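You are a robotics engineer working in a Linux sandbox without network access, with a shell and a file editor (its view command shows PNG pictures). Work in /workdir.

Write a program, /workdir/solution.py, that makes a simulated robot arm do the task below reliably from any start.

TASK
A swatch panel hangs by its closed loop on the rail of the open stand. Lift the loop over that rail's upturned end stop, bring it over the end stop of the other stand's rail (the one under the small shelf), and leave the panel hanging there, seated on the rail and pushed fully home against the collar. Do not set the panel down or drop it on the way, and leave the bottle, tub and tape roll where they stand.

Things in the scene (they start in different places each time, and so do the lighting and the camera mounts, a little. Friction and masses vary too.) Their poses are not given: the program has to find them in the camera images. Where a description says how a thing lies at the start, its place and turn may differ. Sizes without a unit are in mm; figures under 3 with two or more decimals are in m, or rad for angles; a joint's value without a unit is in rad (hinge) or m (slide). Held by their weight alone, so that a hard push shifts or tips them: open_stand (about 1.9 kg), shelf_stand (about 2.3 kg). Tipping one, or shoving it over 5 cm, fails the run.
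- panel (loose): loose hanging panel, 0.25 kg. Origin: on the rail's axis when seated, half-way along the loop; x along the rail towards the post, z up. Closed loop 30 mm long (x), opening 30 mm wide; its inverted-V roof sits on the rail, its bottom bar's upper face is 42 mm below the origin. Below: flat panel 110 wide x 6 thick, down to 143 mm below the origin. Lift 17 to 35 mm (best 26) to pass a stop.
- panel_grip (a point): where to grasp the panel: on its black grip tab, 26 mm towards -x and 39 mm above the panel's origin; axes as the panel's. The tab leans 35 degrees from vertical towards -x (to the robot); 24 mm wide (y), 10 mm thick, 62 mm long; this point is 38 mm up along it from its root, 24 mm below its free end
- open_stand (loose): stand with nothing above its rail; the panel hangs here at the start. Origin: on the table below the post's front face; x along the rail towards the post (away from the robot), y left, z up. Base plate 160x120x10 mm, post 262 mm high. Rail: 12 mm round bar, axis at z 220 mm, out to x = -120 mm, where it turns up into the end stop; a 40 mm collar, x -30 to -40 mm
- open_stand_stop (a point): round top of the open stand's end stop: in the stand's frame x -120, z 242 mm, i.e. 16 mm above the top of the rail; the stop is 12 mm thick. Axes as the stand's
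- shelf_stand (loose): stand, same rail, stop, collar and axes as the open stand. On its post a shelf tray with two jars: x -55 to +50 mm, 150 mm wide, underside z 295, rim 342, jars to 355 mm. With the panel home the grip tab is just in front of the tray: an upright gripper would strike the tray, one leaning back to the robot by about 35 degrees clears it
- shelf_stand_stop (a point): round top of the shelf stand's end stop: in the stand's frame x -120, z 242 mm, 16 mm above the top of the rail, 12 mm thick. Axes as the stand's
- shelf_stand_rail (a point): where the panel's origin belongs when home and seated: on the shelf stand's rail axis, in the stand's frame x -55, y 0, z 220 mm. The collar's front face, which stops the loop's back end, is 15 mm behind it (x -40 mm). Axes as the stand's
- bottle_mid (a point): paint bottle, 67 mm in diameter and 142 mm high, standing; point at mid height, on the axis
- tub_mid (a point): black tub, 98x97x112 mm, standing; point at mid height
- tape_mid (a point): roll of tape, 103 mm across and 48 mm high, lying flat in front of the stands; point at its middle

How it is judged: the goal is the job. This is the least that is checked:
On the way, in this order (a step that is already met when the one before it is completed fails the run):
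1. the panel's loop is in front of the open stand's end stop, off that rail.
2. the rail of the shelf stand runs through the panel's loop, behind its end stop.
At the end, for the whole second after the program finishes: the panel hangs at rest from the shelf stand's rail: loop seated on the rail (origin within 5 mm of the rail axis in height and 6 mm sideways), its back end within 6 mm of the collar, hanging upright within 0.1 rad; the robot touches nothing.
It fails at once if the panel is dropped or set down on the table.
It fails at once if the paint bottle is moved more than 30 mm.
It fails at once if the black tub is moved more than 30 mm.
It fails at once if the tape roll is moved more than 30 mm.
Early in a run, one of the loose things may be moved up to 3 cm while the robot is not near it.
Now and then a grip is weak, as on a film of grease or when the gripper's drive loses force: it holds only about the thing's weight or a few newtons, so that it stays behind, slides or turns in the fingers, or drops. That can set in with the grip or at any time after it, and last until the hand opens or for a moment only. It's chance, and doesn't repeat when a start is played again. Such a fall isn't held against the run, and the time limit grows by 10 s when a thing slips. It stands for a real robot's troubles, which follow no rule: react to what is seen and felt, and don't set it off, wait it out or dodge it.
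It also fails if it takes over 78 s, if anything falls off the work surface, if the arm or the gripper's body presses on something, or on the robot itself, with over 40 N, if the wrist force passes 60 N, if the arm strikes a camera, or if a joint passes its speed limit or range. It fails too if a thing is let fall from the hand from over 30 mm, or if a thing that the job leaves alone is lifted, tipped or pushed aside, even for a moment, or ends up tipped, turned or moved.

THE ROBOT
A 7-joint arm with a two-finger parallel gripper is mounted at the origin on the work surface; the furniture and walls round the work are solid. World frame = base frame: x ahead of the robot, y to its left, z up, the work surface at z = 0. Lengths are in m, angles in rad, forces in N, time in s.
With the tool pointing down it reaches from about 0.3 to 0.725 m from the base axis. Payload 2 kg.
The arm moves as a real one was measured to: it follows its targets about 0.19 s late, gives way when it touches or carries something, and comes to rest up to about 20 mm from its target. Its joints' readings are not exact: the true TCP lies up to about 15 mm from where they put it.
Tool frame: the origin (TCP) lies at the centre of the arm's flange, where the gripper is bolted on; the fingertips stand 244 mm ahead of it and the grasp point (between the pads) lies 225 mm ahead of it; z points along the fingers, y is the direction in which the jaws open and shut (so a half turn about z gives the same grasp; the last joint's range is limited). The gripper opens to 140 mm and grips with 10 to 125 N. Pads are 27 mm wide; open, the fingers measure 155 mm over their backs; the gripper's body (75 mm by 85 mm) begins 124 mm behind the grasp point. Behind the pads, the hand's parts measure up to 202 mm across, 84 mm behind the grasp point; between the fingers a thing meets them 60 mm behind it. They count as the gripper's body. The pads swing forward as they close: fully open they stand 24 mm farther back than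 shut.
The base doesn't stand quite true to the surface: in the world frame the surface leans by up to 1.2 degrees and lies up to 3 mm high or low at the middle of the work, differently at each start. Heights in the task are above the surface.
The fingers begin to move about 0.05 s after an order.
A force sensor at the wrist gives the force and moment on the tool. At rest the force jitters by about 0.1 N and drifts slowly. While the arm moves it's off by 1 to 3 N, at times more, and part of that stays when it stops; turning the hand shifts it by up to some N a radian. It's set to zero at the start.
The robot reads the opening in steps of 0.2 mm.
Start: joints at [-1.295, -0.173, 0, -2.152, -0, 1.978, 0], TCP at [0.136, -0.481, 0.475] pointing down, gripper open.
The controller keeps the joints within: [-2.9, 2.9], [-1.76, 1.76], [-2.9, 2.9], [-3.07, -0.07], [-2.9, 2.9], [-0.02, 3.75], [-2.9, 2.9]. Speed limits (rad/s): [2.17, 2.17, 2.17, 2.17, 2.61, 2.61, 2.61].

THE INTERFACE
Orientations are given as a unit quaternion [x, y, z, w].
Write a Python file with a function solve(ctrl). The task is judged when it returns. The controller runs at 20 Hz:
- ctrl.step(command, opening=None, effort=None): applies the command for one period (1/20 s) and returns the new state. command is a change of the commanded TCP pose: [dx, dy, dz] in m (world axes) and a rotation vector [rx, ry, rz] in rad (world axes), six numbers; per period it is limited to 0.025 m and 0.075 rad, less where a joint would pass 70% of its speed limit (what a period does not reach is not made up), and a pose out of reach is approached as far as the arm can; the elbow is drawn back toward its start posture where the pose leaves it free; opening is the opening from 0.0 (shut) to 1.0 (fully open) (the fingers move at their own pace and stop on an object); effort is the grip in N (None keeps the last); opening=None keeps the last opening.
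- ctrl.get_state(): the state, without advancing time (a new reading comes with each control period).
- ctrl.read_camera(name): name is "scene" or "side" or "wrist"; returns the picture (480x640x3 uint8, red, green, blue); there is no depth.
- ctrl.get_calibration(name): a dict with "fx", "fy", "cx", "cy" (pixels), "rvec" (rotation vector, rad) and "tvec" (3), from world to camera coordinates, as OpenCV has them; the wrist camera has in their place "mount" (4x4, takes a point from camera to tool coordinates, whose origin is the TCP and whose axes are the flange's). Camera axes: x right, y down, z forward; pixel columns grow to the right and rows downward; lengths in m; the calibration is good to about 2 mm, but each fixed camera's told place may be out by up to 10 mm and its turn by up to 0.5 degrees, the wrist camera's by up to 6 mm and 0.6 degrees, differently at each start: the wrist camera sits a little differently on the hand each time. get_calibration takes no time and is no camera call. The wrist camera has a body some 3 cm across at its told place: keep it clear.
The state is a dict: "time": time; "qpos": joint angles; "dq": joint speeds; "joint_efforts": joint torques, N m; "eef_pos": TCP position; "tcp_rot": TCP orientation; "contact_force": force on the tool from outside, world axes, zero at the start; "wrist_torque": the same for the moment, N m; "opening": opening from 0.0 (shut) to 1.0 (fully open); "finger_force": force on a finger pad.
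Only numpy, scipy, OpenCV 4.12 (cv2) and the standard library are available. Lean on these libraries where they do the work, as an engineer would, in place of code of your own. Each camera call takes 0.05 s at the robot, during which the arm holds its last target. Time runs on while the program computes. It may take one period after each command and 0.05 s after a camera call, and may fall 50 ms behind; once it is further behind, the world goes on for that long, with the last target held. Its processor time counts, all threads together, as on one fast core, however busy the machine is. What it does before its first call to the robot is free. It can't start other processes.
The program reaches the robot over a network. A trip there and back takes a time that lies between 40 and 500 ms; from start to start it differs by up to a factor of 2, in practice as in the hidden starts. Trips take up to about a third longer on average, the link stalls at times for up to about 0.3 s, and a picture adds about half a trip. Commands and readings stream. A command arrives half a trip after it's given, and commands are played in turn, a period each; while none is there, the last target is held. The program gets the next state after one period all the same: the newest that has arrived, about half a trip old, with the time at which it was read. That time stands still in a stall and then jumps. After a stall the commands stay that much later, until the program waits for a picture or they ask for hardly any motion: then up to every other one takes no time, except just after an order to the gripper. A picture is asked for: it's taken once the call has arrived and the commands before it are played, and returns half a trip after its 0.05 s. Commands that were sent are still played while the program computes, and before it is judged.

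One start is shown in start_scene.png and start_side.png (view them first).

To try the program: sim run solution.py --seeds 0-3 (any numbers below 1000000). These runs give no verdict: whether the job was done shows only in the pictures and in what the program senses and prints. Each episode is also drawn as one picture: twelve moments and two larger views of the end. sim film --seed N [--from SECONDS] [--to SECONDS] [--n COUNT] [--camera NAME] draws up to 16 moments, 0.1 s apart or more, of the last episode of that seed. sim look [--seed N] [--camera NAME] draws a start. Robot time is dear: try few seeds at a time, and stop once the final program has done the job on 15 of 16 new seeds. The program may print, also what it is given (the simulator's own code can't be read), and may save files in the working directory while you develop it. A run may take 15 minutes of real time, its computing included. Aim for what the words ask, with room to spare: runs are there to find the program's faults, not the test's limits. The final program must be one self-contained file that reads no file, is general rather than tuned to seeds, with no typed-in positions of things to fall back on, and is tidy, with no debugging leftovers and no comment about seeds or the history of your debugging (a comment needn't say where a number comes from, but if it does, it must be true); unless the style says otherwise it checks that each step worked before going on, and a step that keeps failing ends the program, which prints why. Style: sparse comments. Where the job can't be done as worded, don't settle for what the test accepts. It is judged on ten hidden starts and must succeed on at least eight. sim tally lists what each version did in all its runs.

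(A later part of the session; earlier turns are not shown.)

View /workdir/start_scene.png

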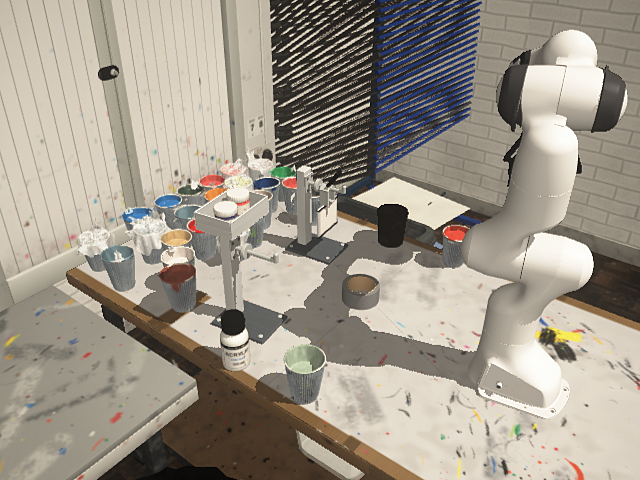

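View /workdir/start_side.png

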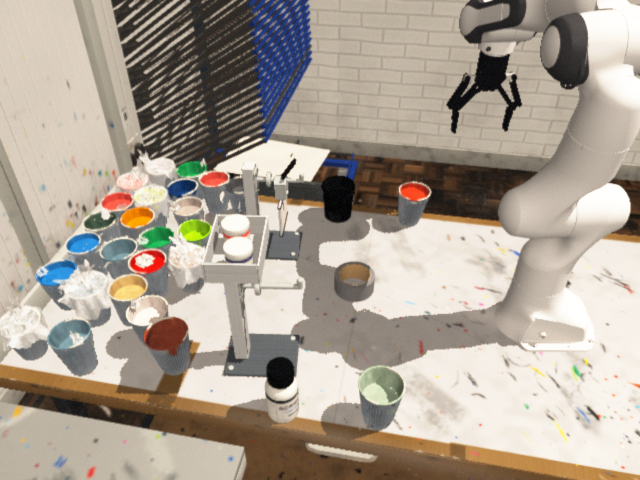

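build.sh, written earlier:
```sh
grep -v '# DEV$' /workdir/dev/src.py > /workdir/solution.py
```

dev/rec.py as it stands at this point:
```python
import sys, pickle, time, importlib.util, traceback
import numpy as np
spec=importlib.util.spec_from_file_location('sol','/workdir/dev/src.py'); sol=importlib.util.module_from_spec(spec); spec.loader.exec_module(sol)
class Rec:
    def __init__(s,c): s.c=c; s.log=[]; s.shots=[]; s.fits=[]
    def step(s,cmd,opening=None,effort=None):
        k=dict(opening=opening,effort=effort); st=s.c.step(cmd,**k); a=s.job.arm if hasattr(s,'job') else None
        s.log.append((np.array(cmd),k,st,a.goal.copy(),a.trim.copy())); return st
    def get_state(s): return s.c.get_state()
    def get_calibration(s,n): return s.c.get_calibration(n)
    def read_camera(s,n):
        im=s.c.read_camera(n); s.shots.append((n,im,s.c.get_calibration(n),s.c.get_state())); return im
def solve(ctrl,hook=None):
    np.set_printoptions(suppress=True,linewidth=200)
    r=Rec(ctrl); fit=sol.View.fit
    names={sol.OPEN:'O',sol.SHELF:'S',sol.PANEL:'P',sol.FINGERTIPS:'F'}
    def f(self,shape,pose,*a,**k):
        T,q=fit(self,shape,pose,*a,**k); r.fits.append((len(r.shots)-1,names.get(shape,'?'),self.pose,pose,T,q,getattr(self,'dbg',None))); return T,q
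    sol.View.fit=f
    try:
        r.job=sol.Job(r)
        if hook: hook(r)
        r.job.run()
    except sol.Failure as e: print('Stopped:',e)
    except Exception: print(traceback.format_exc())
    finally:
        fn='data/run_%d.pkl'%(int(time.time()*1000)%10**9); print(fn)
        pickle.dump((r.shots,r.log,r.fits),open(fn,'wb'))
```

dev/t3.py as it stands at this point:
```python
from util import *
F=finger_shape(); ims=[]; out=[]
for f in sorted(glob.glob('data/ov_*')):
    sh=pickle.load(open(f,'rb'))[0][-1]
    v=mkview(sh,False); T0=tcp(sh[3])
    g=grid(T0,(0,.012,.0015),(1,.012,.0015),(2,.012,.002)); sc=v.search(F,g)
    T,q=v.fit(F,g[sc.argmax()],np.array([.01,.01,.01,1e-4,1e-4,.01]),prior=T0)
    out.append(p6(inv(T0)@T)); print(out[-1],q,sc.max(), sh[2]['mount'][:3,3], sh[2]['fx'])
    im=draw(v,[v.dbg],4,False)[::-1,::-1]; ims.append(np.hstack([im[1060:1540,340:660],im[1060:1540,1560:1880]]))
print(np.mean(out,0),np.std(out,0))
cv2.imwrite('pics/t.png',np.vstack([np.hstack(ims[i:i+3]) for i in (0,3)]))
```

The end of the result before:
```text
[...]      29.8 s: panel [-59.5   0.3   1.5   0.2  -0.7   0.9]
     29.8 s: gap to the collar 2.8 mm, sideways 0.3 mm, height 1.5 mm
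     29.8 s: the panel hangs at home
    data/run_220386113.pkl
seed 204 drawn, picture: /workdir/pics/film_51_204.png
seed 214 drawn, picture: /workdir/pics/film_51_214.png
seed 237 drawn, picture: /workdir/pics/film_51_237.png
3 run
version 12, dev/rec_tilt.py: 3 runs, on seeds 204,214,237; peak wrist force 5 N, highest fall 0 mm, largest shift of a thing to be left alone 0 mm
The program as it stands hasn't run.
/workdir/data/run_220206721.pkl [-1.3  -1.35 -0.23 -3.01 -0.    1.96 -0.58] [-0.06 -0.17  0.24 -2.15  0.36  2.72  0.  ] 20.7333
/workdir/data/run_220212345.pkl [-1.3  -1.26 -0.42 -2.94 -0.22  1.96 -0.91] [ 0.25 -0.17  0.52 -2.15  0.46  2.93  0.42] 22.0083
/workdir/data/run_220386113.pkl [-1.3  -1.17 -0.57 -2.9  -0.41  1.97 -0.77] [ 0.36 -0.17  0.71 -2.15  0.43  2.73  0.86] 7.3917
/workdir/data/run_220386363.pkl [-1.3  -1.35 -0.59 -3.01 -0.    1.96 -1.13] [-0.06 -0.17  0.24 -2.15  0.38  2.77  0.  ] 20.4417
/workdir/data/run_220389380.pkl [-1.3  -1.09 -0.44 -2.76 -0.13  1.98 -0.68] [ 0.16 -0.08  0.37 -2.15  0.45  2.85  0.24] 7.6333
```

```bash
cd /workdir && sim film --seed 214 --from 17.5 --to 24 --n 12 --camera side
```

```bash
cd /workdir && sed -n 1,30p solution.py; echo ...; sed -n '/^def on_rail/,$p' solution.py; awk 'length>120' solution.py; wc -l solution.py; python3 -m pyflakes solution.py 2>&1 | head
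```

```text
picture: /workdir/pics/part_3_214.png
```

```text
"""Move the swatch panel from the open stand's rail to the shelf stand's rail.

The stands, panel, tub, bottle and fingertips are found by fitting edge models to wrist camera
pictures. Poses are 4x4 matrices in metres; model dimensions and shifts are in mm.
"""
import copy
import itertools

import cv2
import numpy as np
from scipy.spatial.transform import Rotation

MM = 1e-3
X, Y, Z = np.eye(3)
ZERO = np.zeros(3)
PERIOD = 0.05

LEAN = np.radians(35)
RAIL_Z = 220
HOME_X = -55
CLEAR_X = -152
BEHIND_STOP_X = -93
PASS_LIFT = 26
CARRY_LIFT = 82
JAWS_APART = 54 / 140
EFFORT, FULL_EFFORT = 80, 125
WEIGHT = 2.5


class Failure(Exception):
...
def on_rail(stand, x, lift=0):
    return stand @ shift(x, 0, RAIL_Z + lift)


class Job:
    def __init__(self, ctrl):
        self.ctrl = ctrl
        self.arm = Arm(ctrl)
        self.calib = ctrl.get_calibration('wrist')
        self.mount = np.array(self.calib['mount'])
        self.stands, self.clutter = {}, {}
        self.dodges = {OPEN: ZERO, SHELF: ZERO}
        self.host = OPEN  # the stand whose rail runs through the loop, if any
        self.panel = None
        self.touched = False
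        self.held = inv(GRASP)  # the panel's pose in the tool frame
        self.last_view = None

    def say(self, *words):
        print('%5.1f s:' % self.arm.state['time'], *words)

    def picture(self):
        image = self.ctrl.read_camera('wrist')
        self.arm.state = self.ctrl.get_state()
        return image

    def view(self, image=None, **kw):
        image = self.picture() if image is None else image
        self.last_view = View(image, self.calib, self.arm.tcp @ self.mount, **kw)
        return self.last_view

    def require(self, find, complaint):
        self.arm.rest()
        if not any(find(self.view()) for _ in range(3)):
            raise Failure(complaint)

    def place(self, shape=None):
        """The panel's x, y, lift and turn against a stand's rail."""
        return offset(on_rail(self.stands[shape or self.host], 0), self.panel)

    def align_camera(self, image):
        """Correct the camera's told mount from where it sees the fingertips."""
        view, tcp = self.view(image, hide_hand=False), self.arm.tcp
        guess = view.best(FINGERTIPS, grid(tcp, x=(12, 1.5), y=(12, 1.5), z=(12, 2)), stride=1)
        tips, agree = view.fit(FINGERTIPS, guess, spread(10, 0.01, 0.5), prior=tcp)
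        if agree > 0.6:
            self.mount = inv(tips) @ tcp @ self.mount
        return agree > 0.6

    def find_stands(self, view):
        """Search the work area for two stands; the one that carries the panel is the open one."""
        blocks = [grid(frame([0.67, lane, 0]), x=(176, 8), y=(80, 8)) @ frame(rotvec=yaw * Z)
                  for lane in np.arange(-0.32, 0.33, 0.16) for yaw in np.arange(-0.4, 0.41, 0.1)]
        scores = np.concatenate([view.score(OPEN, block, blur=3) for block in blocks])
        poses = np.concatenate(blocks)
        first = poses[scores.argmax()]
        second = poses[np.where(norm(poses[:, :2, 3] - first[:2, 3], axis=1) > 0.11, scores, -1).argmax()]
        self.stands[SHELF], self.stands[OPEN] = sorted((first, second), key=lambda T: view.score(
            PANEL, grid(on_rail(T, -76), x=(40, 4), y=(16, 4), z=(16, 4))).max())
        return self.find_panel(view) and self.find_stand(view, OPEN) and self.find_stand(view, SHELF) and self.hangs()

    def find_clutter(self, view, shape):
        """Note the tub or the bottle if it stands near the front of a stand."""
        poses = grid(self.stands[shape] @ shift(-180), x=(99, 3), y=(144, 3))
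        for thing in (TUB, BOTTLE):
            scores = view.score(thing, poses, blur=2, stride=1) * view.is_dark(thing.lid, poses)
            if scores.max() > 0.68:
                self.clutter[thing] = view.best(thing, grid(poses[scores.argmax()], x=(4, 1), y=(4, 1)), stride=1)

    def backdrop(self, view):
        return view.behind({PANEL: self.panel, **self.clutter})

    def find_stand(self, view, shape):
        self.find_clutter(view, shape)
        clear = self.backdrop(view)
        T = clear.best(shape, grid(self.stands[shape], x=(40, 5), y=(40, 5), yaw=(9, 3)), blur=2.5)
        T = clear.best(shape, grid(T, x=(18, 3), y=(9, 3), z=(16, 4), yaw=(2, 2)))
        T, agree = clear.fit(shape, T, spread(20, 1.5, 5), expect=70)
        if agree > 0.55:
            self.stands[shape] = T
            self.find_clutter(view, shape)
        return agree > 0.55

    def find_panel(self, view):
        """Find the panel on the host's rail or, failing that, perched on its end stop."""
        stand = self.stands[self.host]
        for centre, spans in ((on_rail(stand, -76), dict(x=(60, 4), y=(40, 4), z=(12, 4))),
                              (on_rail(stand, -120, 16), dict(x=(16, 4), y=(8, 4), pitch=(15, 5), yaw=(45, 5)))):
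            T = view.best(PANEL, grid(centre, **spans), blur=2)
            T = view.best(PANEL, grid(T, x=(9, 3), y=(4, 2), z=(9, 3), roll=(4, 4), yaw=(8, 4)))
            T, agree = view.fit(PANEL, T, spread(20, 3, 5))
            if agree > 0.65:
                self.panel = T
                return True
        return False

    def hangs(self):
        _, y, lift = self.place()[:3]
        return abs(y) < 15 and -10 < lift < 24

    def find_hanging(self, view):
        """Find the panel, and its stand too unless that is hidden; until it is touched the two move as one."""
        before = self.panel
        if not self.find_panel(view):
            return False
        if not self.touched:
            self.stands[OPEN] = frame(self.panel[:3, 3] - before[:3, 3]) @ self.stands[OPEN]
        self.find_stand(view, self.host)
        return self.hangs()

    def recheck_shelf(self, view):
        """Follow the shelf stand if it was moved; its height and tilt were seen better from in front."""
        view, known = self.backdrop(view), self.stands[SHELF]
        T = view.best(SHELF, grid(known, x=(40, 5), y=(40, 5), yaw=(9, 3)), blur=2.5)
        T = view.best(SHELF, grid(T, x=(9, 3), y=(9, 3), z=(4, 4), yaw=(2, 2)))
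        T, agree = view.fit(SHELF, T, spread(np.array([20, 20, 1.5]), 0.5, 5), prior=known, expect=110)
        x, y, _, _, _, yaw = offset(on_rail(known, -80), on_rail(T, -80))
        if agree > 0.55 and (np.hypot(x, y) > 7 or abs(yaw) > 2):
            self.stands[SHELF] = known @ shift(x - 80, y) @ frame(rotvec=np.radians(yaw) * Z) @ shift(80)
        return agree > 0.55

    def find_held(self, view):
        tcp = self.arm.tcp
        T, agree = view.fit(PANEL, tcp @ self.held, spread(5, 2, 2))
        if agree < 0.75:
            poses = grid(tcp @ inv(GRASP) @ TAB, x=(30, 3), z=(45, 3), pitch=(30, 3)) @ inv(TAB)
            T, agree = view.fit(PANEL, view.best(PANEL, poses), spread(10, 5, 5))
        if agree < 0.55:
            return False
        moved = offset(tcp @ self.held, T)
        self.arm.weak |= self.arm.holding and (norm(moved[:3]) > 4 or norm(moved[3:]) > 2.5)
        self.panel, self.held = T, inv(tcp) @ T
        return True

    def observe(self, shape, search=False):
        """Measure the panel between the fingers and the stand behind it in one picture."""
        for _ in range(3):
            if self.find_held(self.view()):
                break
            self.arm.wait(0.25)
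        else:
            raise (Retry if self.host else Failure)('cannot see the panel between the fingers')
        view, known = self.backdrop(self.last_view), self.stands[shape]
        guess = view.best(shape, grid(known, x=(12, 2), y=(14, 2)), stride=1) if search else known
        T, agree = view.fit(shape, guess, spread(np.array([6, 6, 1]) if search else 1.5, 0.25, 0.4), prior=known)
        if search and agree < 0.6:
            guess = view.best(shape, grid(known, x=(36, 3), y=(36, 3), yaw=(4, 2)), stride=1)
            T, agree = view.fit(shape, guess, spread(np.array([6, 6, 1]), 0.25, 2), expect=50)
        if agree > 0.6:
            self.stands[shape] = T
        return self.place(shape)

    def plan_dodge(self, shape):
        """Choose the least turn within reach that keeps the panel off the tub and bottle in front of a stand."""
        turns = grid(np.eye(4), pitch=(18, 2), yaw=(18, 3))
        poses = on_rail(self.stands[shape], CLEAR_X, PASS_LIFT) @ HEEL @ turns @ inv(HEEL)
        turns = Rotation.from_matrix(turns[:, :3, :3]).as_rotvec()
        gap = np.full(len(poses), 8.0)
        for thing, pose in self.clutter.items():
            x, y, z = apply_each(inv(pose) @ poses, LOWER_FACE).T / MM
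            gap = np.minimum(gap, np.where(z < thing.height + 5, np.hypot(x, y) - thing.radius, np.inf).min(0))
        ranked = np.argsort(np.degrees(norm(turns, axis=1)) - 3 * gap)
        best = next((i for i in ranked if self.arm.reaches(poses[i] @ inv(self.held))), ranked[0])
        self.dodges[shape] = turns[best]

    def hand_for(self, shape, x, lift, dodge=True):
        """Hand pose that puts the panel over a rail; a panel that has slipped is left as it has turned."""
        share = dodge * np.clip((x - BEHIND_STOP_X) / (CLEAR_X - BEHIND_STOP_X), 0, 1)
        slip = np.radians(offset(inv(GRASP), self.held)[4]) if self.arm.weak else 0
        panel = on_rail(self.stands[shape], x, lift) @ HEEL @ frame(rotvec=share * self.dodges[shape]) @ inv(HEEL)
        return panel @ frame(rotvec=np.clip(slip, -0.25, 0.25) * Y) @ inv(self.held)

    def detour(self, start, goal):
        """Waypoints from one stand to the other that stay in front of both end stops."""
        gain = ((goal - start) @ Arm.TIP)[0, 3]
        return frame(gain * X) @ start if gain < 0 else frame(-gain * X) @ goal, goal

    def survey(self):
        arm, aligned = self.arm, False
        for y in (0, -0.1, 0.1):
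            arm.sweep(frame([0.30, y, 0.58], -np.radians(33) * Y) @ HAND_DOWN, speed=0.5)
            arm.rest()
            image = self.picture()
            aligned = aligned or self.align_camera(image)
            if self.find_stands(self.view(image)):
                break
        else:
            raise Failure('cannot find both stands and the panel')
        arm.tick(opening=JAWS_APART)
        arm.sweep(self.hand_for(SHELF, -175, 45))
        self.require(lambda view: self.find_stand(view, SHELF), 'cannot find the shelf stand from close by')
        arm.sweep(*self.detour(arm.goal, self.hand_for(OPEN, -180, 55)))
        self.require(self.find_hanging, 'cannot find the panel on the open stand')

    def check_grip(self):
        if self.arm.weak:
            raise Retry('the grip is weak')

    def grasp(self):
        arm = self.arm
        arm.move(self.panel @ GRASP @ shift(z=-50))
        self.require(self.find_hanging, 'lost sight of the hanging panel')
        self.touched = True
        if not arm.move(self.panel @ GRASP, 0.08, guard=4):
            raise Retry('the fingers met something on the way to the tab')
        for _ in range(3):
            arm.settle((2.5, 1.5, 2.5))
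            self.held = inv(arm.tcp) @ self.panel
            self.observe(self.host)
            if (np.abs(offset(inv(GRASP), self.held)[:3]) < [4, 2.5, 4]).all():
                break
            arm.move(self.panel @ GRASP)
        else:
            raise Retry('cannot centre the fingers on the tab')
        if not arm.jaws(0) or not 17 < arm.gap < 28:
            raise Retry('the fingers did not close on the tab')
        self.held = inv(arm.tcp) @ self.panel
        self.observe(self.host)
        arm.holding = True
        arm.tick()
        self.check_grip()
        arm.load = WEIGHT

    def shortfall(self, shape, x):
        """How far the held panel is from passing a point of the rail, in mm along the stand's axes."""
        miss = between(self.hand_for(shape, x, PASS_LIFT) @ self.held, self.arm.tcp @ self.held)
        return miss[:3] @ self.stands[shape][:3, :3] / MM

    def line_up(self, shape, x, firm=False):
        """Hold the loop at passing height, centred on the rail."""
        for _ in range(5):
            self.arm.move(self.hand_for(shape, x, PASS_LIFT), 0.15)
            self.arm.settle((5, 2.5, 2.5))
            self.observe(shape)
            if firm:
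                self.check_grip()
            if (np.abs(self.shortfall(shape, x)[1:]) < 4).all():
                return
        raise (Retry if self.host else Failure)('cannot line the loop up with the rail')

    def take_off(self):
        arm = self.arm
        if not arm.move(self.hand_for(OPEN, CLEAR_X, PASS_LIFT), 0.08, guard=3.5, firm=True):
            arm.rest()
            if self.observe(OPEN)[0] < BEHIND_STOP_X - 5:
                self.host = None
                self.thread(OPEN)
            self.check_grip()
            raise Retry('the loop caught on the end stop')
        for _ in range(30):
            if self.shortfall(OPEN, CLEAR_X)[0] < 5:
                self.host = None
                return
            arm.tick(arm.error(arm.goal))
        self.panel = arm.tcp @ self.held
        raise Retry('the loop did not clear the end stop')

    def carry(self, shelf_seen):
        """Cross over with the panel's lower edge above the things on the table."""
        arm = self.arm
        rise = [self.hand_for(OPEN, CLEAR_X - 4, CARRY_LIFT, dodge) for dodge in (True, False)]
        if not shelf_seen:
            aside = self.hand_for(SHELF, -180, CARRY_LIFT, dodge=False)
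            aside[0, 3] = min(aside[0, 3], rise[-1][0, 3])
            aside[1, 3] += np.clip(rise[-1][1, 3] - aside[1, 3], -0.14, 0.14)
            arm.sweep(*rise, *self.detour(rise[-1], aside))
            self.require(lambda view: self.find_held(view) and self.recheck_shelf(view), 'cannot find the shelf stand')
            rise = [aside]
        arm.sweep(*rise, *self.detour(rise[-1], self.hand_for(SHELF, CLEAR_X - 2, CARRY_LIFT, dodge=False)))
        arm.rest()
        # From up here the panel hides less of the stand than it does at passing height.
        self.observe(SHELF, search=True)
        self.plan_dodge(SHELF)
        if self.dodges[SHELF].any():
            arm.move(self.hand_for(SHELF, CLEAR_X, CARRY_LIFT))
            arm.settle()
            self.observe(SHELF)

    def thread(self, shape):
        """Take the loop in over a stand's end stop, going on from where it is if it is already half-way."""
        arm = self.arm
        self.panel = arm.tcp @ self.held
        for _ in range(4):
            x = self.place(shape)[0]
            self.line_up(shape, x if x > -133 else CLEAR_X)
            if arm.move(self.hand_for(shape, BEHIND_STOP_X, PASS_LIFT), 0.07, guard=3):
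                self.host, self.panel = shape, arm.tcp @ self.held
                return
            self.say('the loop caught on the end stop')
            arm.rest()
            self.observe(shape)
        raise (Retry if self.host else Failure)('the loop keeps catching on the end stop')

    def push_home(self):
        arm = self.arm
        if self.arm.weak or self.place()[0] < -72:
            arm.move(self.hand_for(SHELF, -85 if arm.weak else -70, 8), 0.08)
            arm.settle()
            self.observe(SHELF)
            self.check_grip()
        arm.move(self.hand_for(SHELF, max(self.place()[0], -67), 4))
        for _ in range(3):
            touched = arm.touch(self.stands[SHELF][:3, 0], 1.5, 24, steer=True)
            x = self.observe(SHELF)[0]
            self.check_grip()
            if touched and x > HOME_X - 5:
                return
        raise Retry('the loop did not reach the collar')

    def release(self):
        """Seat the loop on its rail if it is held, let go and draw back."""
        arm = self.arm
        if arm.holding:
            x, _, lift = self.place()[:3]
            if lift > 7 and x > -103:
                arm.move(self.hand_for(self.host, np.clip(x, BEHIND_STOP_X, -62), 5), 0.08)
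            if lift > 1.5:
                arm.wait(0.2)
                arm.touch(-Z, 1.4, 16, steer=False)
        arm.relax()
        arm.load = 0.0
        arm.wait(0.2)
        if not arm.jaws(JAWS_APART):
            raise Failure('the fingers do not open')
        arm.move(arm.goal @ shift(z=-55), 0.12)

    def is_home(self):
        x, y, lift, roll, pitch, _ = self.place()
        # The fit errs along the line of sight, so the known seated height corrects x.
        gap = HOME_X - x - 1.2 * lift
        self.say('gap to the collar %.1f mm, sideways %.1f mm, height %.1f mm' % (gap, y, lift))
        return gap < 4 and abs(y) < 4 and abs(lift) < 5 and max(abs(roll), abs(pitch)) < 4

    def attempt(self):
        try:
            self.grasp()
            x = self.place()[0]
            if self.host is OPEN:
                self.plan_dodge(OPEN)
                self.line_up(OPEN, min(x, -64), firm=True)
                shelf_seen = self.recheck_shelf(self.last_view)
                self.take_off()
                self.carry(shelf_seen)
            if self.host is None or x < -101:
                self.thread(SHELF)
            self.push_home()
        except Retry as trouble:
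            self.say(trouble)
        self.release()

    def run(self):
        self.survey()
        for _ in range(5):
            try:
                self.attempt()
            except Dropped:
                self.say('the panel left the fingers')
                self.panel = self.arm.tcp @ self.held
                self.host = min((OPEN, SHELF), key=lambda shape: abs(self.place(shape)[1]))
                self.release()
            self.require(self.find_hanging, 'cannot find the panel on a rail; it may have fallen')
            if self.host is SHELF and self.is_home():
                self.say('the panel hangs at home')
                return
        raise Failure('the panel is not home after five tries')


def solve(ctrl):
    try:
        Job(ctrl).run()
    except Failure as failure:
        print('Stopped:', failure)
        change /= max(1, norm(change[:3]) / 0.022, norm(change[3:]) / 0.06, np.abs(np.linalg.pinv(J) @ change).max() / 0.055)
924 solution.py
```

View /workdir/pics/part_3_214.png

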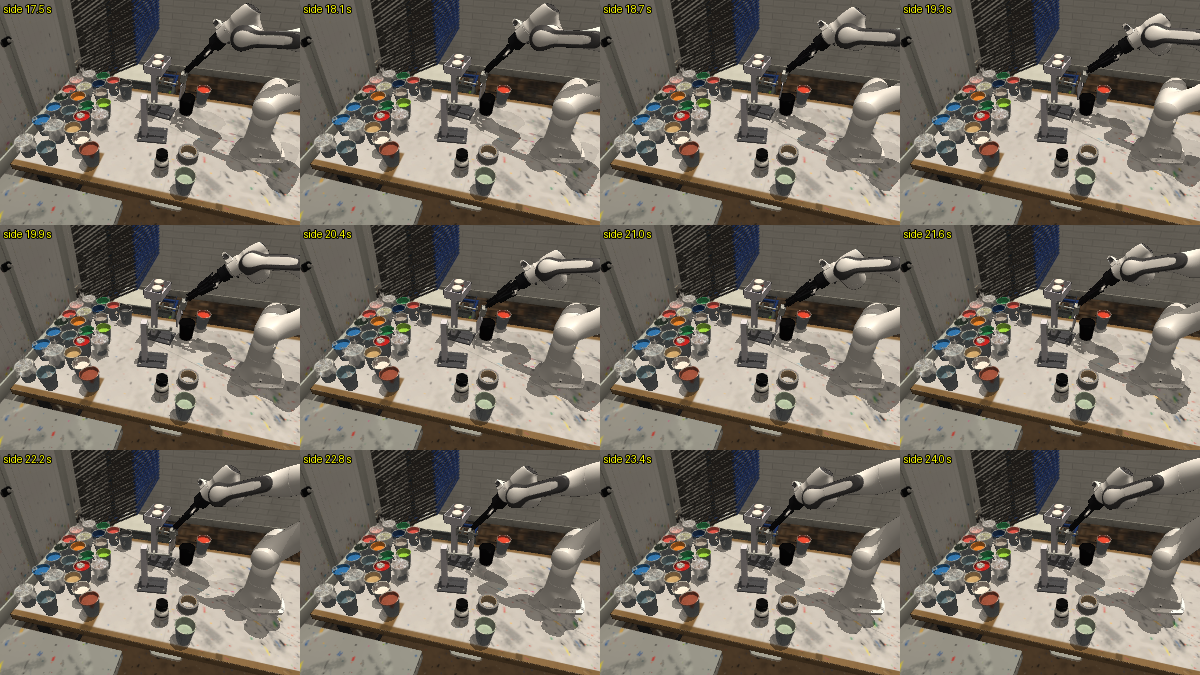

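```bash
cd /workdir && python3 - <<'E'
import pickle,numpy as np
shots,log,fits=pickle.load(open('data/run_220212345.pkl','rb'))
for cmd,k,s,g,t in log:
    if 12<s['time']<13.6: print('%.2f'%s['time'],k,'%.1f'%s['finger_force'],'%.1f'%(s['opening']*140))
p='dev/src.py'; s=open(p).read()
a="        change /= max(1, norm(change[:3]) / 0.022, norm(change[3:]) / 0.06, np.abs(np.linalg.pinv(J) @ change).max() / 0.055)\n"
assert a in s
s=s.replace(a,"        joint_step = np.abs(np.linalg.pinv(J) @ change).max()\n        change /= max(1, norm(change[:3]) / 0.022, norm(change[3:]) / 0.06, joint_step / 0.055)\n")
open(p,'w').write(s)
E
sh dev/build.sh; grep -n "DEV\|dbg\|last_idx\|seed" solution.py; awk 'length>120' solution.py; python3 - <<'E'
import ast,re
src=open('/workdir/solution.py').read(); t=ast.parse(src)
names=set()
for n in ast.walk(t):
    if isinstance(n,(ast.FunctionDef,ast.ClassDef)): names.add(n.name)
    if isinstance(n,ast.Name) and isinstance(n.ctx,ast.Store): names.add(n.id)
    if isinstance(n,ast.Attribute) and isinstance(n.ctx,ast.Store): names.add(n.attr)
print([n for n in names if len(re.findall(r'\b'+n+r'\b',src))<2])
E
sed -n '100,160p' solution.py
```

```text
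12.07 {'opening': 0, 'effort': 80} 0.0 54.0
12.12 {'opening': None, 'effort': 80} 0.0 54.0
12.18 {'opening': None, 'effort': 80} 0.0 48.1
12.22 {'opening': None, 'effort': 80} 0.0 37.8
12.28 {'opening': None, 'effort': 80} 14.2 23.5
12.32 {'opening': None, 'effort': 80} 78.1 21.7
12.38 {'opening': None, 'effort': 80} 78.0 21.7
12.43 {'opening': None, 'effort': 80} 78.0 21.7
12.62 {'opening': None, 'effort': 80} 39.7 22.8
12.68 {'opening': None, 'effort': 125} 38.8 22.8
12.72 {'opening': None, 'effort': 125} 38.7 22.8
12.78 {'opening': None, 'effort': 125} 38.7 22.8
12.82 {'opening': None, 'effort': 125} 38.7 22.8
12.88 {'opening': 0.38571428571428573, 'effort': 80} 38.6 22.8
12.92 {'opening': None, 'effort': 80} 38.6 22.8
12.97 {'opening': None, 'effort': 80} 0.0 30.8
13.02 {'opening': None, 'effort': 80} 0.0 41.0
13.07 {'opening': None, 'effort': 80} 0.0 52.7
13.12 {'opening': None, 'effort': 80} 0.0 54.0
13.17 {'opening': None, 'effort': 80} 0.0 54.0
13.22 {'opening': None, 'effort': 80} 0.0 54.0
13.27 {'opening': None, 'effort': 80} 0.0 54.0
13.32 {'opening': None, 'effort': 80} 0.0 54.0
13.38 {'opening': None, 'effort': 80} 0.0 54.0
13.43 {'opening': None, 'effort': 80} 0.0 54.0
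13.47 {'opening': None, 'effort': 80} 0.0 54.0
13.53 {'opening': None, 'effort': 80} 0.0 54.0
13.57 {'opening': None, 'effort': 80} 0.0 54.0
[]
    d = np.stack(np.meshgrid(*ticks, indexing='ij'), -1).reshape(-1, 6)
    T = np.tile(np.eye(4), (len(d), 1, 1))
    T[:, :3, :3], T[:, :3, 3] = Rotation.from_rotvec(d[:, 3:], degrees=True).as_matrix(), d[:, :3] * MM
    return pose @ T


def spread(mm, tilt, yaw):
    """Standard deviations of a pose's six components, from mm and degrees."""
    return np.r_[np.ones(3) * mm * MM, np.radians([tilt, tilt, yaw])]


class Shape:
    """Edge samples and occluding boxes of a rigid thing.

    A sample shows while its front normal faces the camera and its back normal does not.
    Its sign is 1 where the outside is brighter, -1 where it is darker, 0 where unknown.
    """

    def __init__(self, pivot=ZERO):
        self.rows = np.zeros((0, 15))
        self.boxes, self.hulls = [], []
        self.pivot = np.array(pivot) * MM
        self.part = np.eye(4)

    def add(self, pts, tangents, front=ZERO, back=ZERO, radius=0, sign=0, owner=-1):
        R = self.part[:3, :3].T
        cols = apply(self.part, pts * MM), tangents @ R, front @ R, back @ R, np.array([radius * MM, sign, owner])
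        self.rows = np.vstack([self.rows, np.hstack([np.broadcast_to(c, (len(pts), 3)) for c in cols])])

    def box(self, lo, hi):
        self.boxes.append((self.part, np.array(lo) * MM, np.array(hi) * MM))
        self.hulls.append(apply(self.part, np.array(list(itertools.product(*zip(lo, hi)))) * MM))
        return len(self.boxes) - 1

    def line(self, a, b, front, out, pitch=6, **kw):
        n = max(2, round(norm(np.subtract(b, a)) / pitch))
        self.add(np.linspace(a, b, n), np.cross(front, out), front, **kw)

    def ridge(self, a, b, n1, n2, **kw):
        self.line(a, b, n1, n2, back=n2, **kw)
        self.line(a, b, n2, n1, back=n1, **kw)

    def disc(self, centre, front, r, n=8, **kw):
        t = np.arange(n)[:, None] * 2 * np.pi / n
        out = np.cos(t) * Y + np.sin(t) * np.cross(front, Y)
        self.add(np.array(centre) + r * out, np.cross(front, out), front, **kw)

    def bar(self, a, b, r, n, **kw):
        for side in (1, -1):
            self.add(np.linspace(a, b, n), side * unit(np.subtract(b, a)), radius=r, **kw)

    def visible(self, pose, view):
        """Points, tangents and signs of the edges that the view should show."""
        eye = apply(inv(pose), view.pose[:3, 3])
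        pts, tan, front, back, extra = np.split(self.rows, 5, 1)
        radius, sign, owner = extra.T
        ray = unit(pts - eye)
        pts = pts + radius[:, None] * unit(np.cross(ray, tan))
        ok = ((front * ray).sum(1) <= 0) & ((back * ray).sum(1) >= 0) & (np.abs((tan * ray).sum(1)) < 0.97)
        for i, (B, lo, hi) in enumerate(self.boxes):
            start = apply(inv(B), eye)
```

```bash
cd /workdir && sim run solution.py --seeds 100-103 2>&1 | cut -c1-200; sim tally | tail -2
```

```text
seed 100: ran (27.45 s, 0.94 s of it while the program computed)
  peaks (forces smoothed over 0.04 s; joint_speed as a share of its limit): {'wrist_N': 4.38, 'joint_speed': 0.45}
  printed:
     26.0 s: gap to the collar 1.2 mm, sideways 0.4 mm, height 0.8 mm
     26.0 s: the panel hangs at home
seed 101: ran (28.05 s, 1.21 s of it while the program computed)
  peaks (forces smoothed over 0.04 s; joint_speed as a share of its limit): {'wrist_N': 4.25, 'joint_speed': 0.4}
  printed:
     26.6 s: gap to the collar 2.2 mm, sideways 0.5 mm, height 0.4 mm
     26.6 s: the panel hangs at home
seed 102: ran (33.67 s, 0.83 s of it while the program computed)
  peaks (forces smoothed over 0.04 s; joint_speed as a share of its limit): {'wrist_N': 4.03, 'joint_speed': 0.41}
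  printed:
     32.3 s: gap to the collar 2.2 mm, sideways 0.1 mm, height 0.6 mm
     32.3 s: the panel hangs at home
seed 103: ran (29.37 s, 1.04 s of it while the program computed)
  peaks (forces smoothed over 0.04 s; joint_speed as a share of its limit): {'wrist_N': 3.68, 'joint_speed': 0.39}
  printed:
     28.0 s: gap to the collar 1.2 mm, sideways 0.2 mm, height 0.7 mm
     28.0 s: the panel hangs at home
seed 100 drawn, picture: /workdir/pics/film_55_100.png
seed 101 drawn, picture: /workdir/pics/film_55_101.png
seed 102 drawn, picture: /workdir/pics/film_55_102.png
seed 103 drawn, picture: /workdir/pics/film_55_103.png
4 run
version 12, dev/rec_tilt.py: 3 runs, on seeds 204,214,237; peak wrist force 5 N, highest fall 0 mm, largest shift of a thing to be left alone 0 mm
version 13, solution.py as it stands: 4 runs, on seeds 100-103; peak wrist force 4 N, highest fall 0 mm, largest shift of a thing to be left alone 0 mm
```

```bash
cd /workdir && sim run solution.py --seeds 104-107 2>&1 | cut -c1-200; sim tally | tail -1
```

View /workdir/pics/film_55_101.png

```text
seed 104: ran (28.88 s, 1.06 s of it while the program computed)
  peaks (forces smoothed over 0.04 s; joint_speed as a share of its limit): {'wrist_N': 4.57, 'joint_speed': 0.34}
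  printed:
     27.5 s: gap to the collar 0.6 mm, sideways 0.4 mm, height -0.0 mm
     27.5 s: the panel hangs at home
seed 105: ran (28.58 s, 0.92 s of it while the program computed)
  peaks (forces smoothed over 0.04 s; joint_speed as a share of its limit): {'wrist_N': 5.55, 'joint_speed': 0.33}
  printed:
     27.1 s: gap to the collar 1.2 mm, sideways -0.1 mm, height -0.0 mm
     27.1 s: the panel hangs at home
seed 106: ran (29.06 s, 1.06 s of it while the program computed)
  peaks (forces smoothed over 0.04 s; joint_speed as a share of its limit): {'wrist_N': 2.8, 'joint_speed': 0.41}
  printed:
     27.7 s: gap to the collar 1.7 mm, sideways 0.3 mm, height 1.3 mm
     27.7 s: the panel hangs at home
seed 107: ran (30.17 s, 1.02 s of it while the program computed)
  peaks (forces smoothed over 0.04 s; joint_speed as a share of its limit): {'wrist_N': 4.45, 'joint_speed': 0.38}
  printed:
     28.7 s: gap to the collar 0.8 mm, sideways 0.2 mm, height 0.1 mm
     28.7 s: the panel hangs at home
seed 104 drawn, picture: /workdir/pics/film_59_104.png
seed 105 drawn, picture: /workdir/pics/film_59_105.png
seed 106 drawn, picture: /workdir/pics/film_59_106.png
seed 107 drawn, picture: /workdir/pics/film_59_107.png
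4 run
version 13, solution.py as it stands: 8 runs, on seeds 100-107; peak wrist force 6 N, highest fall 0 mm, largest shift of a thing to be left alone 0 mm
```

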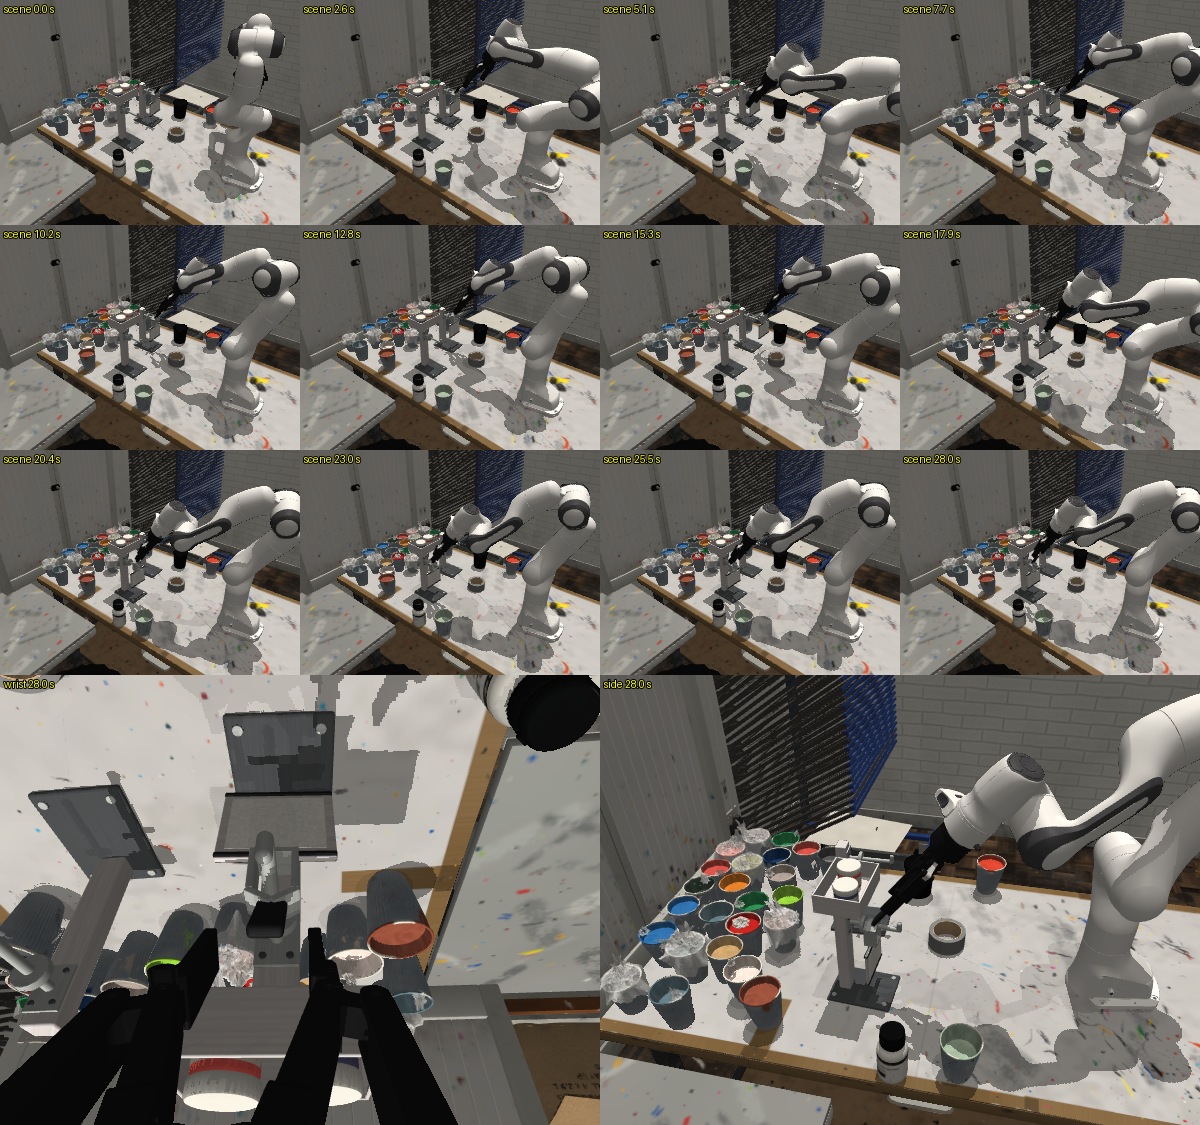

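```bash
cd /workdir && sim run solution.py --seeds 108-111 2>&1 | cut -c1-200; sim tally | tail -1
```

```text
seed 108: ran (31.29 s, 0.74 s of it while the program computed)
  peaks (forces smoothed over 0.04 s; joint_speed as a share of its limit): {'wrist_N': 4.23, 'joint_speed': 0.47}
  printed:
     29.9 s: gap to the collar 0.8 mm, sideways -0.1 mm, height -1.0 mm
     29.9 s: the panel hangs at home
seed 109: ran (31.6 s, 0.88 s of it while the program computed)
  peaks (forces smoothed over 0.04 s; joint_speed as a share of its limit): {'wrist_N': 4.81, 'joint_speed': 0.36}
  printed:
     30.1 s: gap to the collar 1.3 mm, sideways 0.3 mm, height 0.4 mm
     30.1 s: the panel hangs at home
seed 110: ran (29.94 s, 0.98 s of it while the program computed)
  peaks (forces smoothed over 0.04 s; joint_speed as a share of its limit): {'wrist_N': 4.69, 'joint_speed': 0.35}
  printed:
     28.5 s: gap to the collar 0.5 mm, sideways -0.2 mm, height -0.6 mm
     28.5 s: the panel hangs at home
seed 111: ran (35.38 s, 1.18 s of it while the program computed)
  peaks (forces smoothed over 0.04 s; joint_speed as a share of its limit): {'wrist_N': 4.6, 'joint_speed': 0.34}
  printed:
     12.4 s: the grip is weak
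     34.0 s: gap to the collar 1.7 mm, sideways 0.3 mm, height 0.6 mm
     34.0 s: the panel hangs at home
seed 108 drawn, picture: /workdir/pics/film_63_108.png
seed 109 drawn, picture: /workdir/pics/film_63_109.png
seed 110 drawn, picture: /workdir/pics/film_63_110.png
seed 111 drawn, picture: /workdir/pics/film_63_111.png
4 run
version 13, solution.py as it stands: 12 runs, on seeds 100-111; peak wrist force 6 N, highest fall 0 mm, largest shift of a thing to be left alone 0 mm
```

```bash
cd /workdir && sim run solution.py --seeds 112-115 2>&1 | cut -c1-200; sim tally; python3 - <<'E'
import cv2,glob,numpy as np
ims=[]
for s in range(100,116):
    f=sorted(glob.glob('pics/film_*_%d.png'%s))[-1]; im=cv2.imread(f)
    c=cv2.resize(im[775:1075,730:1030],(480,480),interpolation=cv2.INTER_CUBIC); cv2.putText(c,str(s),(5,25),0,.9,(0,255,255),2); ims.append(c)
cv2.imwrite('pics/t.png',np.vstack([np.hstack(ims[i:i+4]) for i in range(0,16,4)]))
E
```

View /workdir/pics/t.png

```text
seed 112: ran (30.56 s, 1.15 s of it while the program computed)
  peaks (forces smoothed over 0.04 s; joint_speed as a share of its limit): {'wrist_N': 4.52, 'joint_speed': 0.41}
  printed:
     29.1 s: gap to the collar 2.5 mm, sideways -0.0 mm, height 0.4 mm
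     29.1 s: the panel hangs at home
seed 113: ran (31.12 s, 1.04 s of it while the program computed)
  peaks (forces smoothed over 0.04 s; joint_speed as a share of its limit): {'wrist_N': 4.31, 'joint_speed': 0.33}
  printed:
     29.7 s: gap to the collar 1.1 mm, sideways 0.0 mm, height 0.9 mm
     29.7 s: the panel hangs at home
seed 114: ran (28.18 s, 1.25 s of it while the program computed)
  peaks (forces smoothed over 0.04 s; joint_speed as a share of its limit): {'wrist_N': 4.2, 'joint_speed': 0.4}
  printed:
     26.8 s: gap to the collar 1.6 mm, sideways 0.7 mm, height 0.5 mm
     26.8 s: the panel hangs at home
seed 115: ran (29.18 s, 0.93 s of it while the program computed)
  peaks (forces smoothed over 0.04 s; joint_speed as a share of its limit): {'wrist_N': 3.62, 'joint_speed': 0.44}
  printed:
     27.8 s: gap to the collar 1.2 mm, sideways 0.7 mm, height 0.7 mm
     27.8 s: the panel hangs at home
seed 112 drawn, picture: /workdir/pics/film_67_112.png
seed 113 drawn, picture: /workdir/pics/film_67_113.png
seed 114 drawn, picture: /workdir/pics/film_67_114.png
seed 115 drawn, picture: /workdir/pics/film_67_115.png
4 run
versions 1-1: 1 runs
version 2, dev/probe1.py: 1 runs, on seeds 1; peak wrist force 2 N, highest fall 0 mm, largest shift of a thing to be left alone 0 mm
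version 3, dev/probe2.py: 12 runs, on seeds 0,2-12; peak wrist force 2 N, highest fall 0 mm, largest shift of a thing to be left alone 0 mm
version 4, dev/rec.py: 12 runs, on seeds 0-9; peak wrist force 7 N, highest fall 0 mm, largest shift of a thing to be left alone 16 mm
version 5, dev/drop.py: 4 runs, on seeds 20-23; peak wrist force 4 N, highest fall 117 mm, largest shift of a thing to be left alone 146 mm
version 6, dev/rec.py: 8 runs, on seeds 5,10-13,26,28; peak wrist force 6 N, highest fall 0 mm, largest shift of a thing to be left alone 0 mm
version 7, dev/s_weak.py: 1 runs, on seeds 24; peak wrist force 4 N, highest fall 100 mm, largest shift of a thing to be left alone 0 mm
version 8, dev/s_moment.py: 1 runs, on seeds 25; peak wrist force 4 N, highest fall 0 mm, largest shift of a thing to be left alone 0 mm
version 9, dev/s_stop.py: 3 runs, on seeds 26,28; peak wrist force 6 N, highest fall 5 mm, largest shift of a thing to be left alone 0 mm
version 10, dev/s_entry.py: 3 runs, on seeds 27,29; peak wrist force 5 N, highest fall 5 mm, largest shift of a thing to be left alone 0 mm
version 11, dev/rec_tilt.py: 2 runs, on seeds 214,224; peak wrist force 10 N, highest fall 0 mm, largest shift of a thing to be left alone 1 mm
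version 12, dev/rec_tilt.py: 3 runs, on seeds 204,214,237; peak wrist force 5 N, highest fall 0 mm, largest shift of a thing to be left alone 0 mm
version 13, solution.py as it stands: 16 runs, on seeds 100-115; peak wrist force 6 N, highest fall 0 mm, largest shift of a thing to be left alone 0 mm
```

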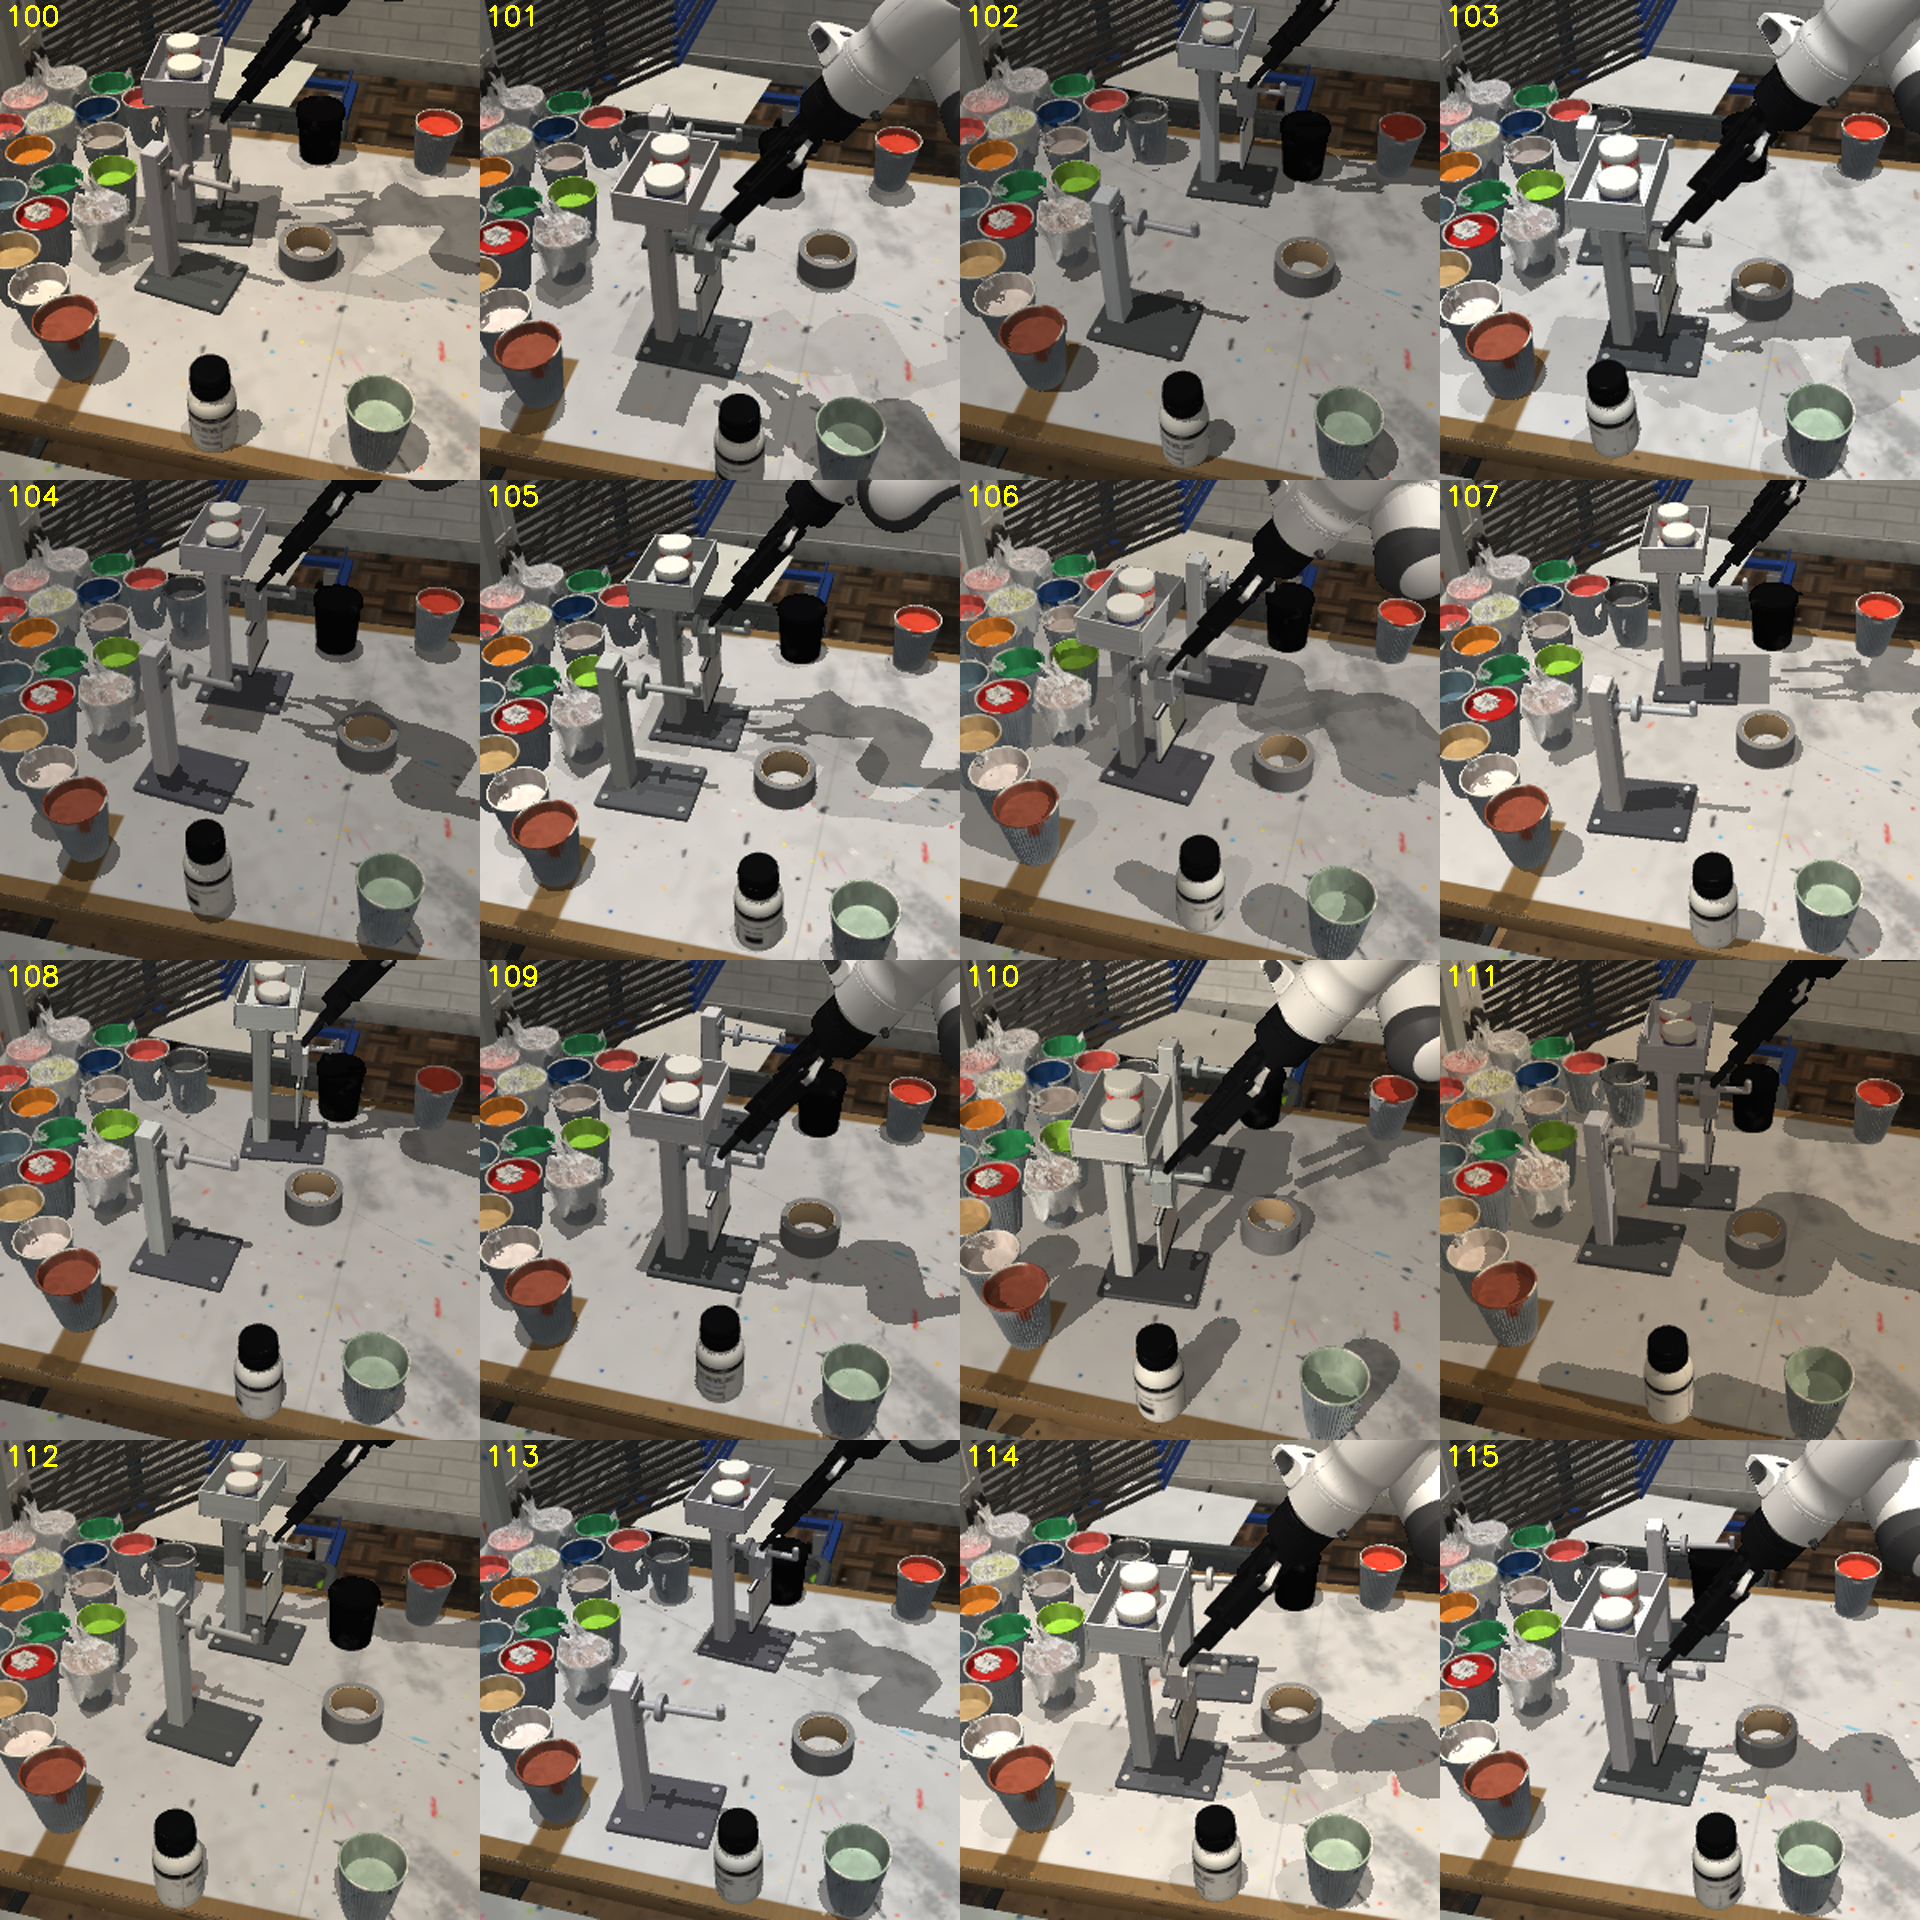

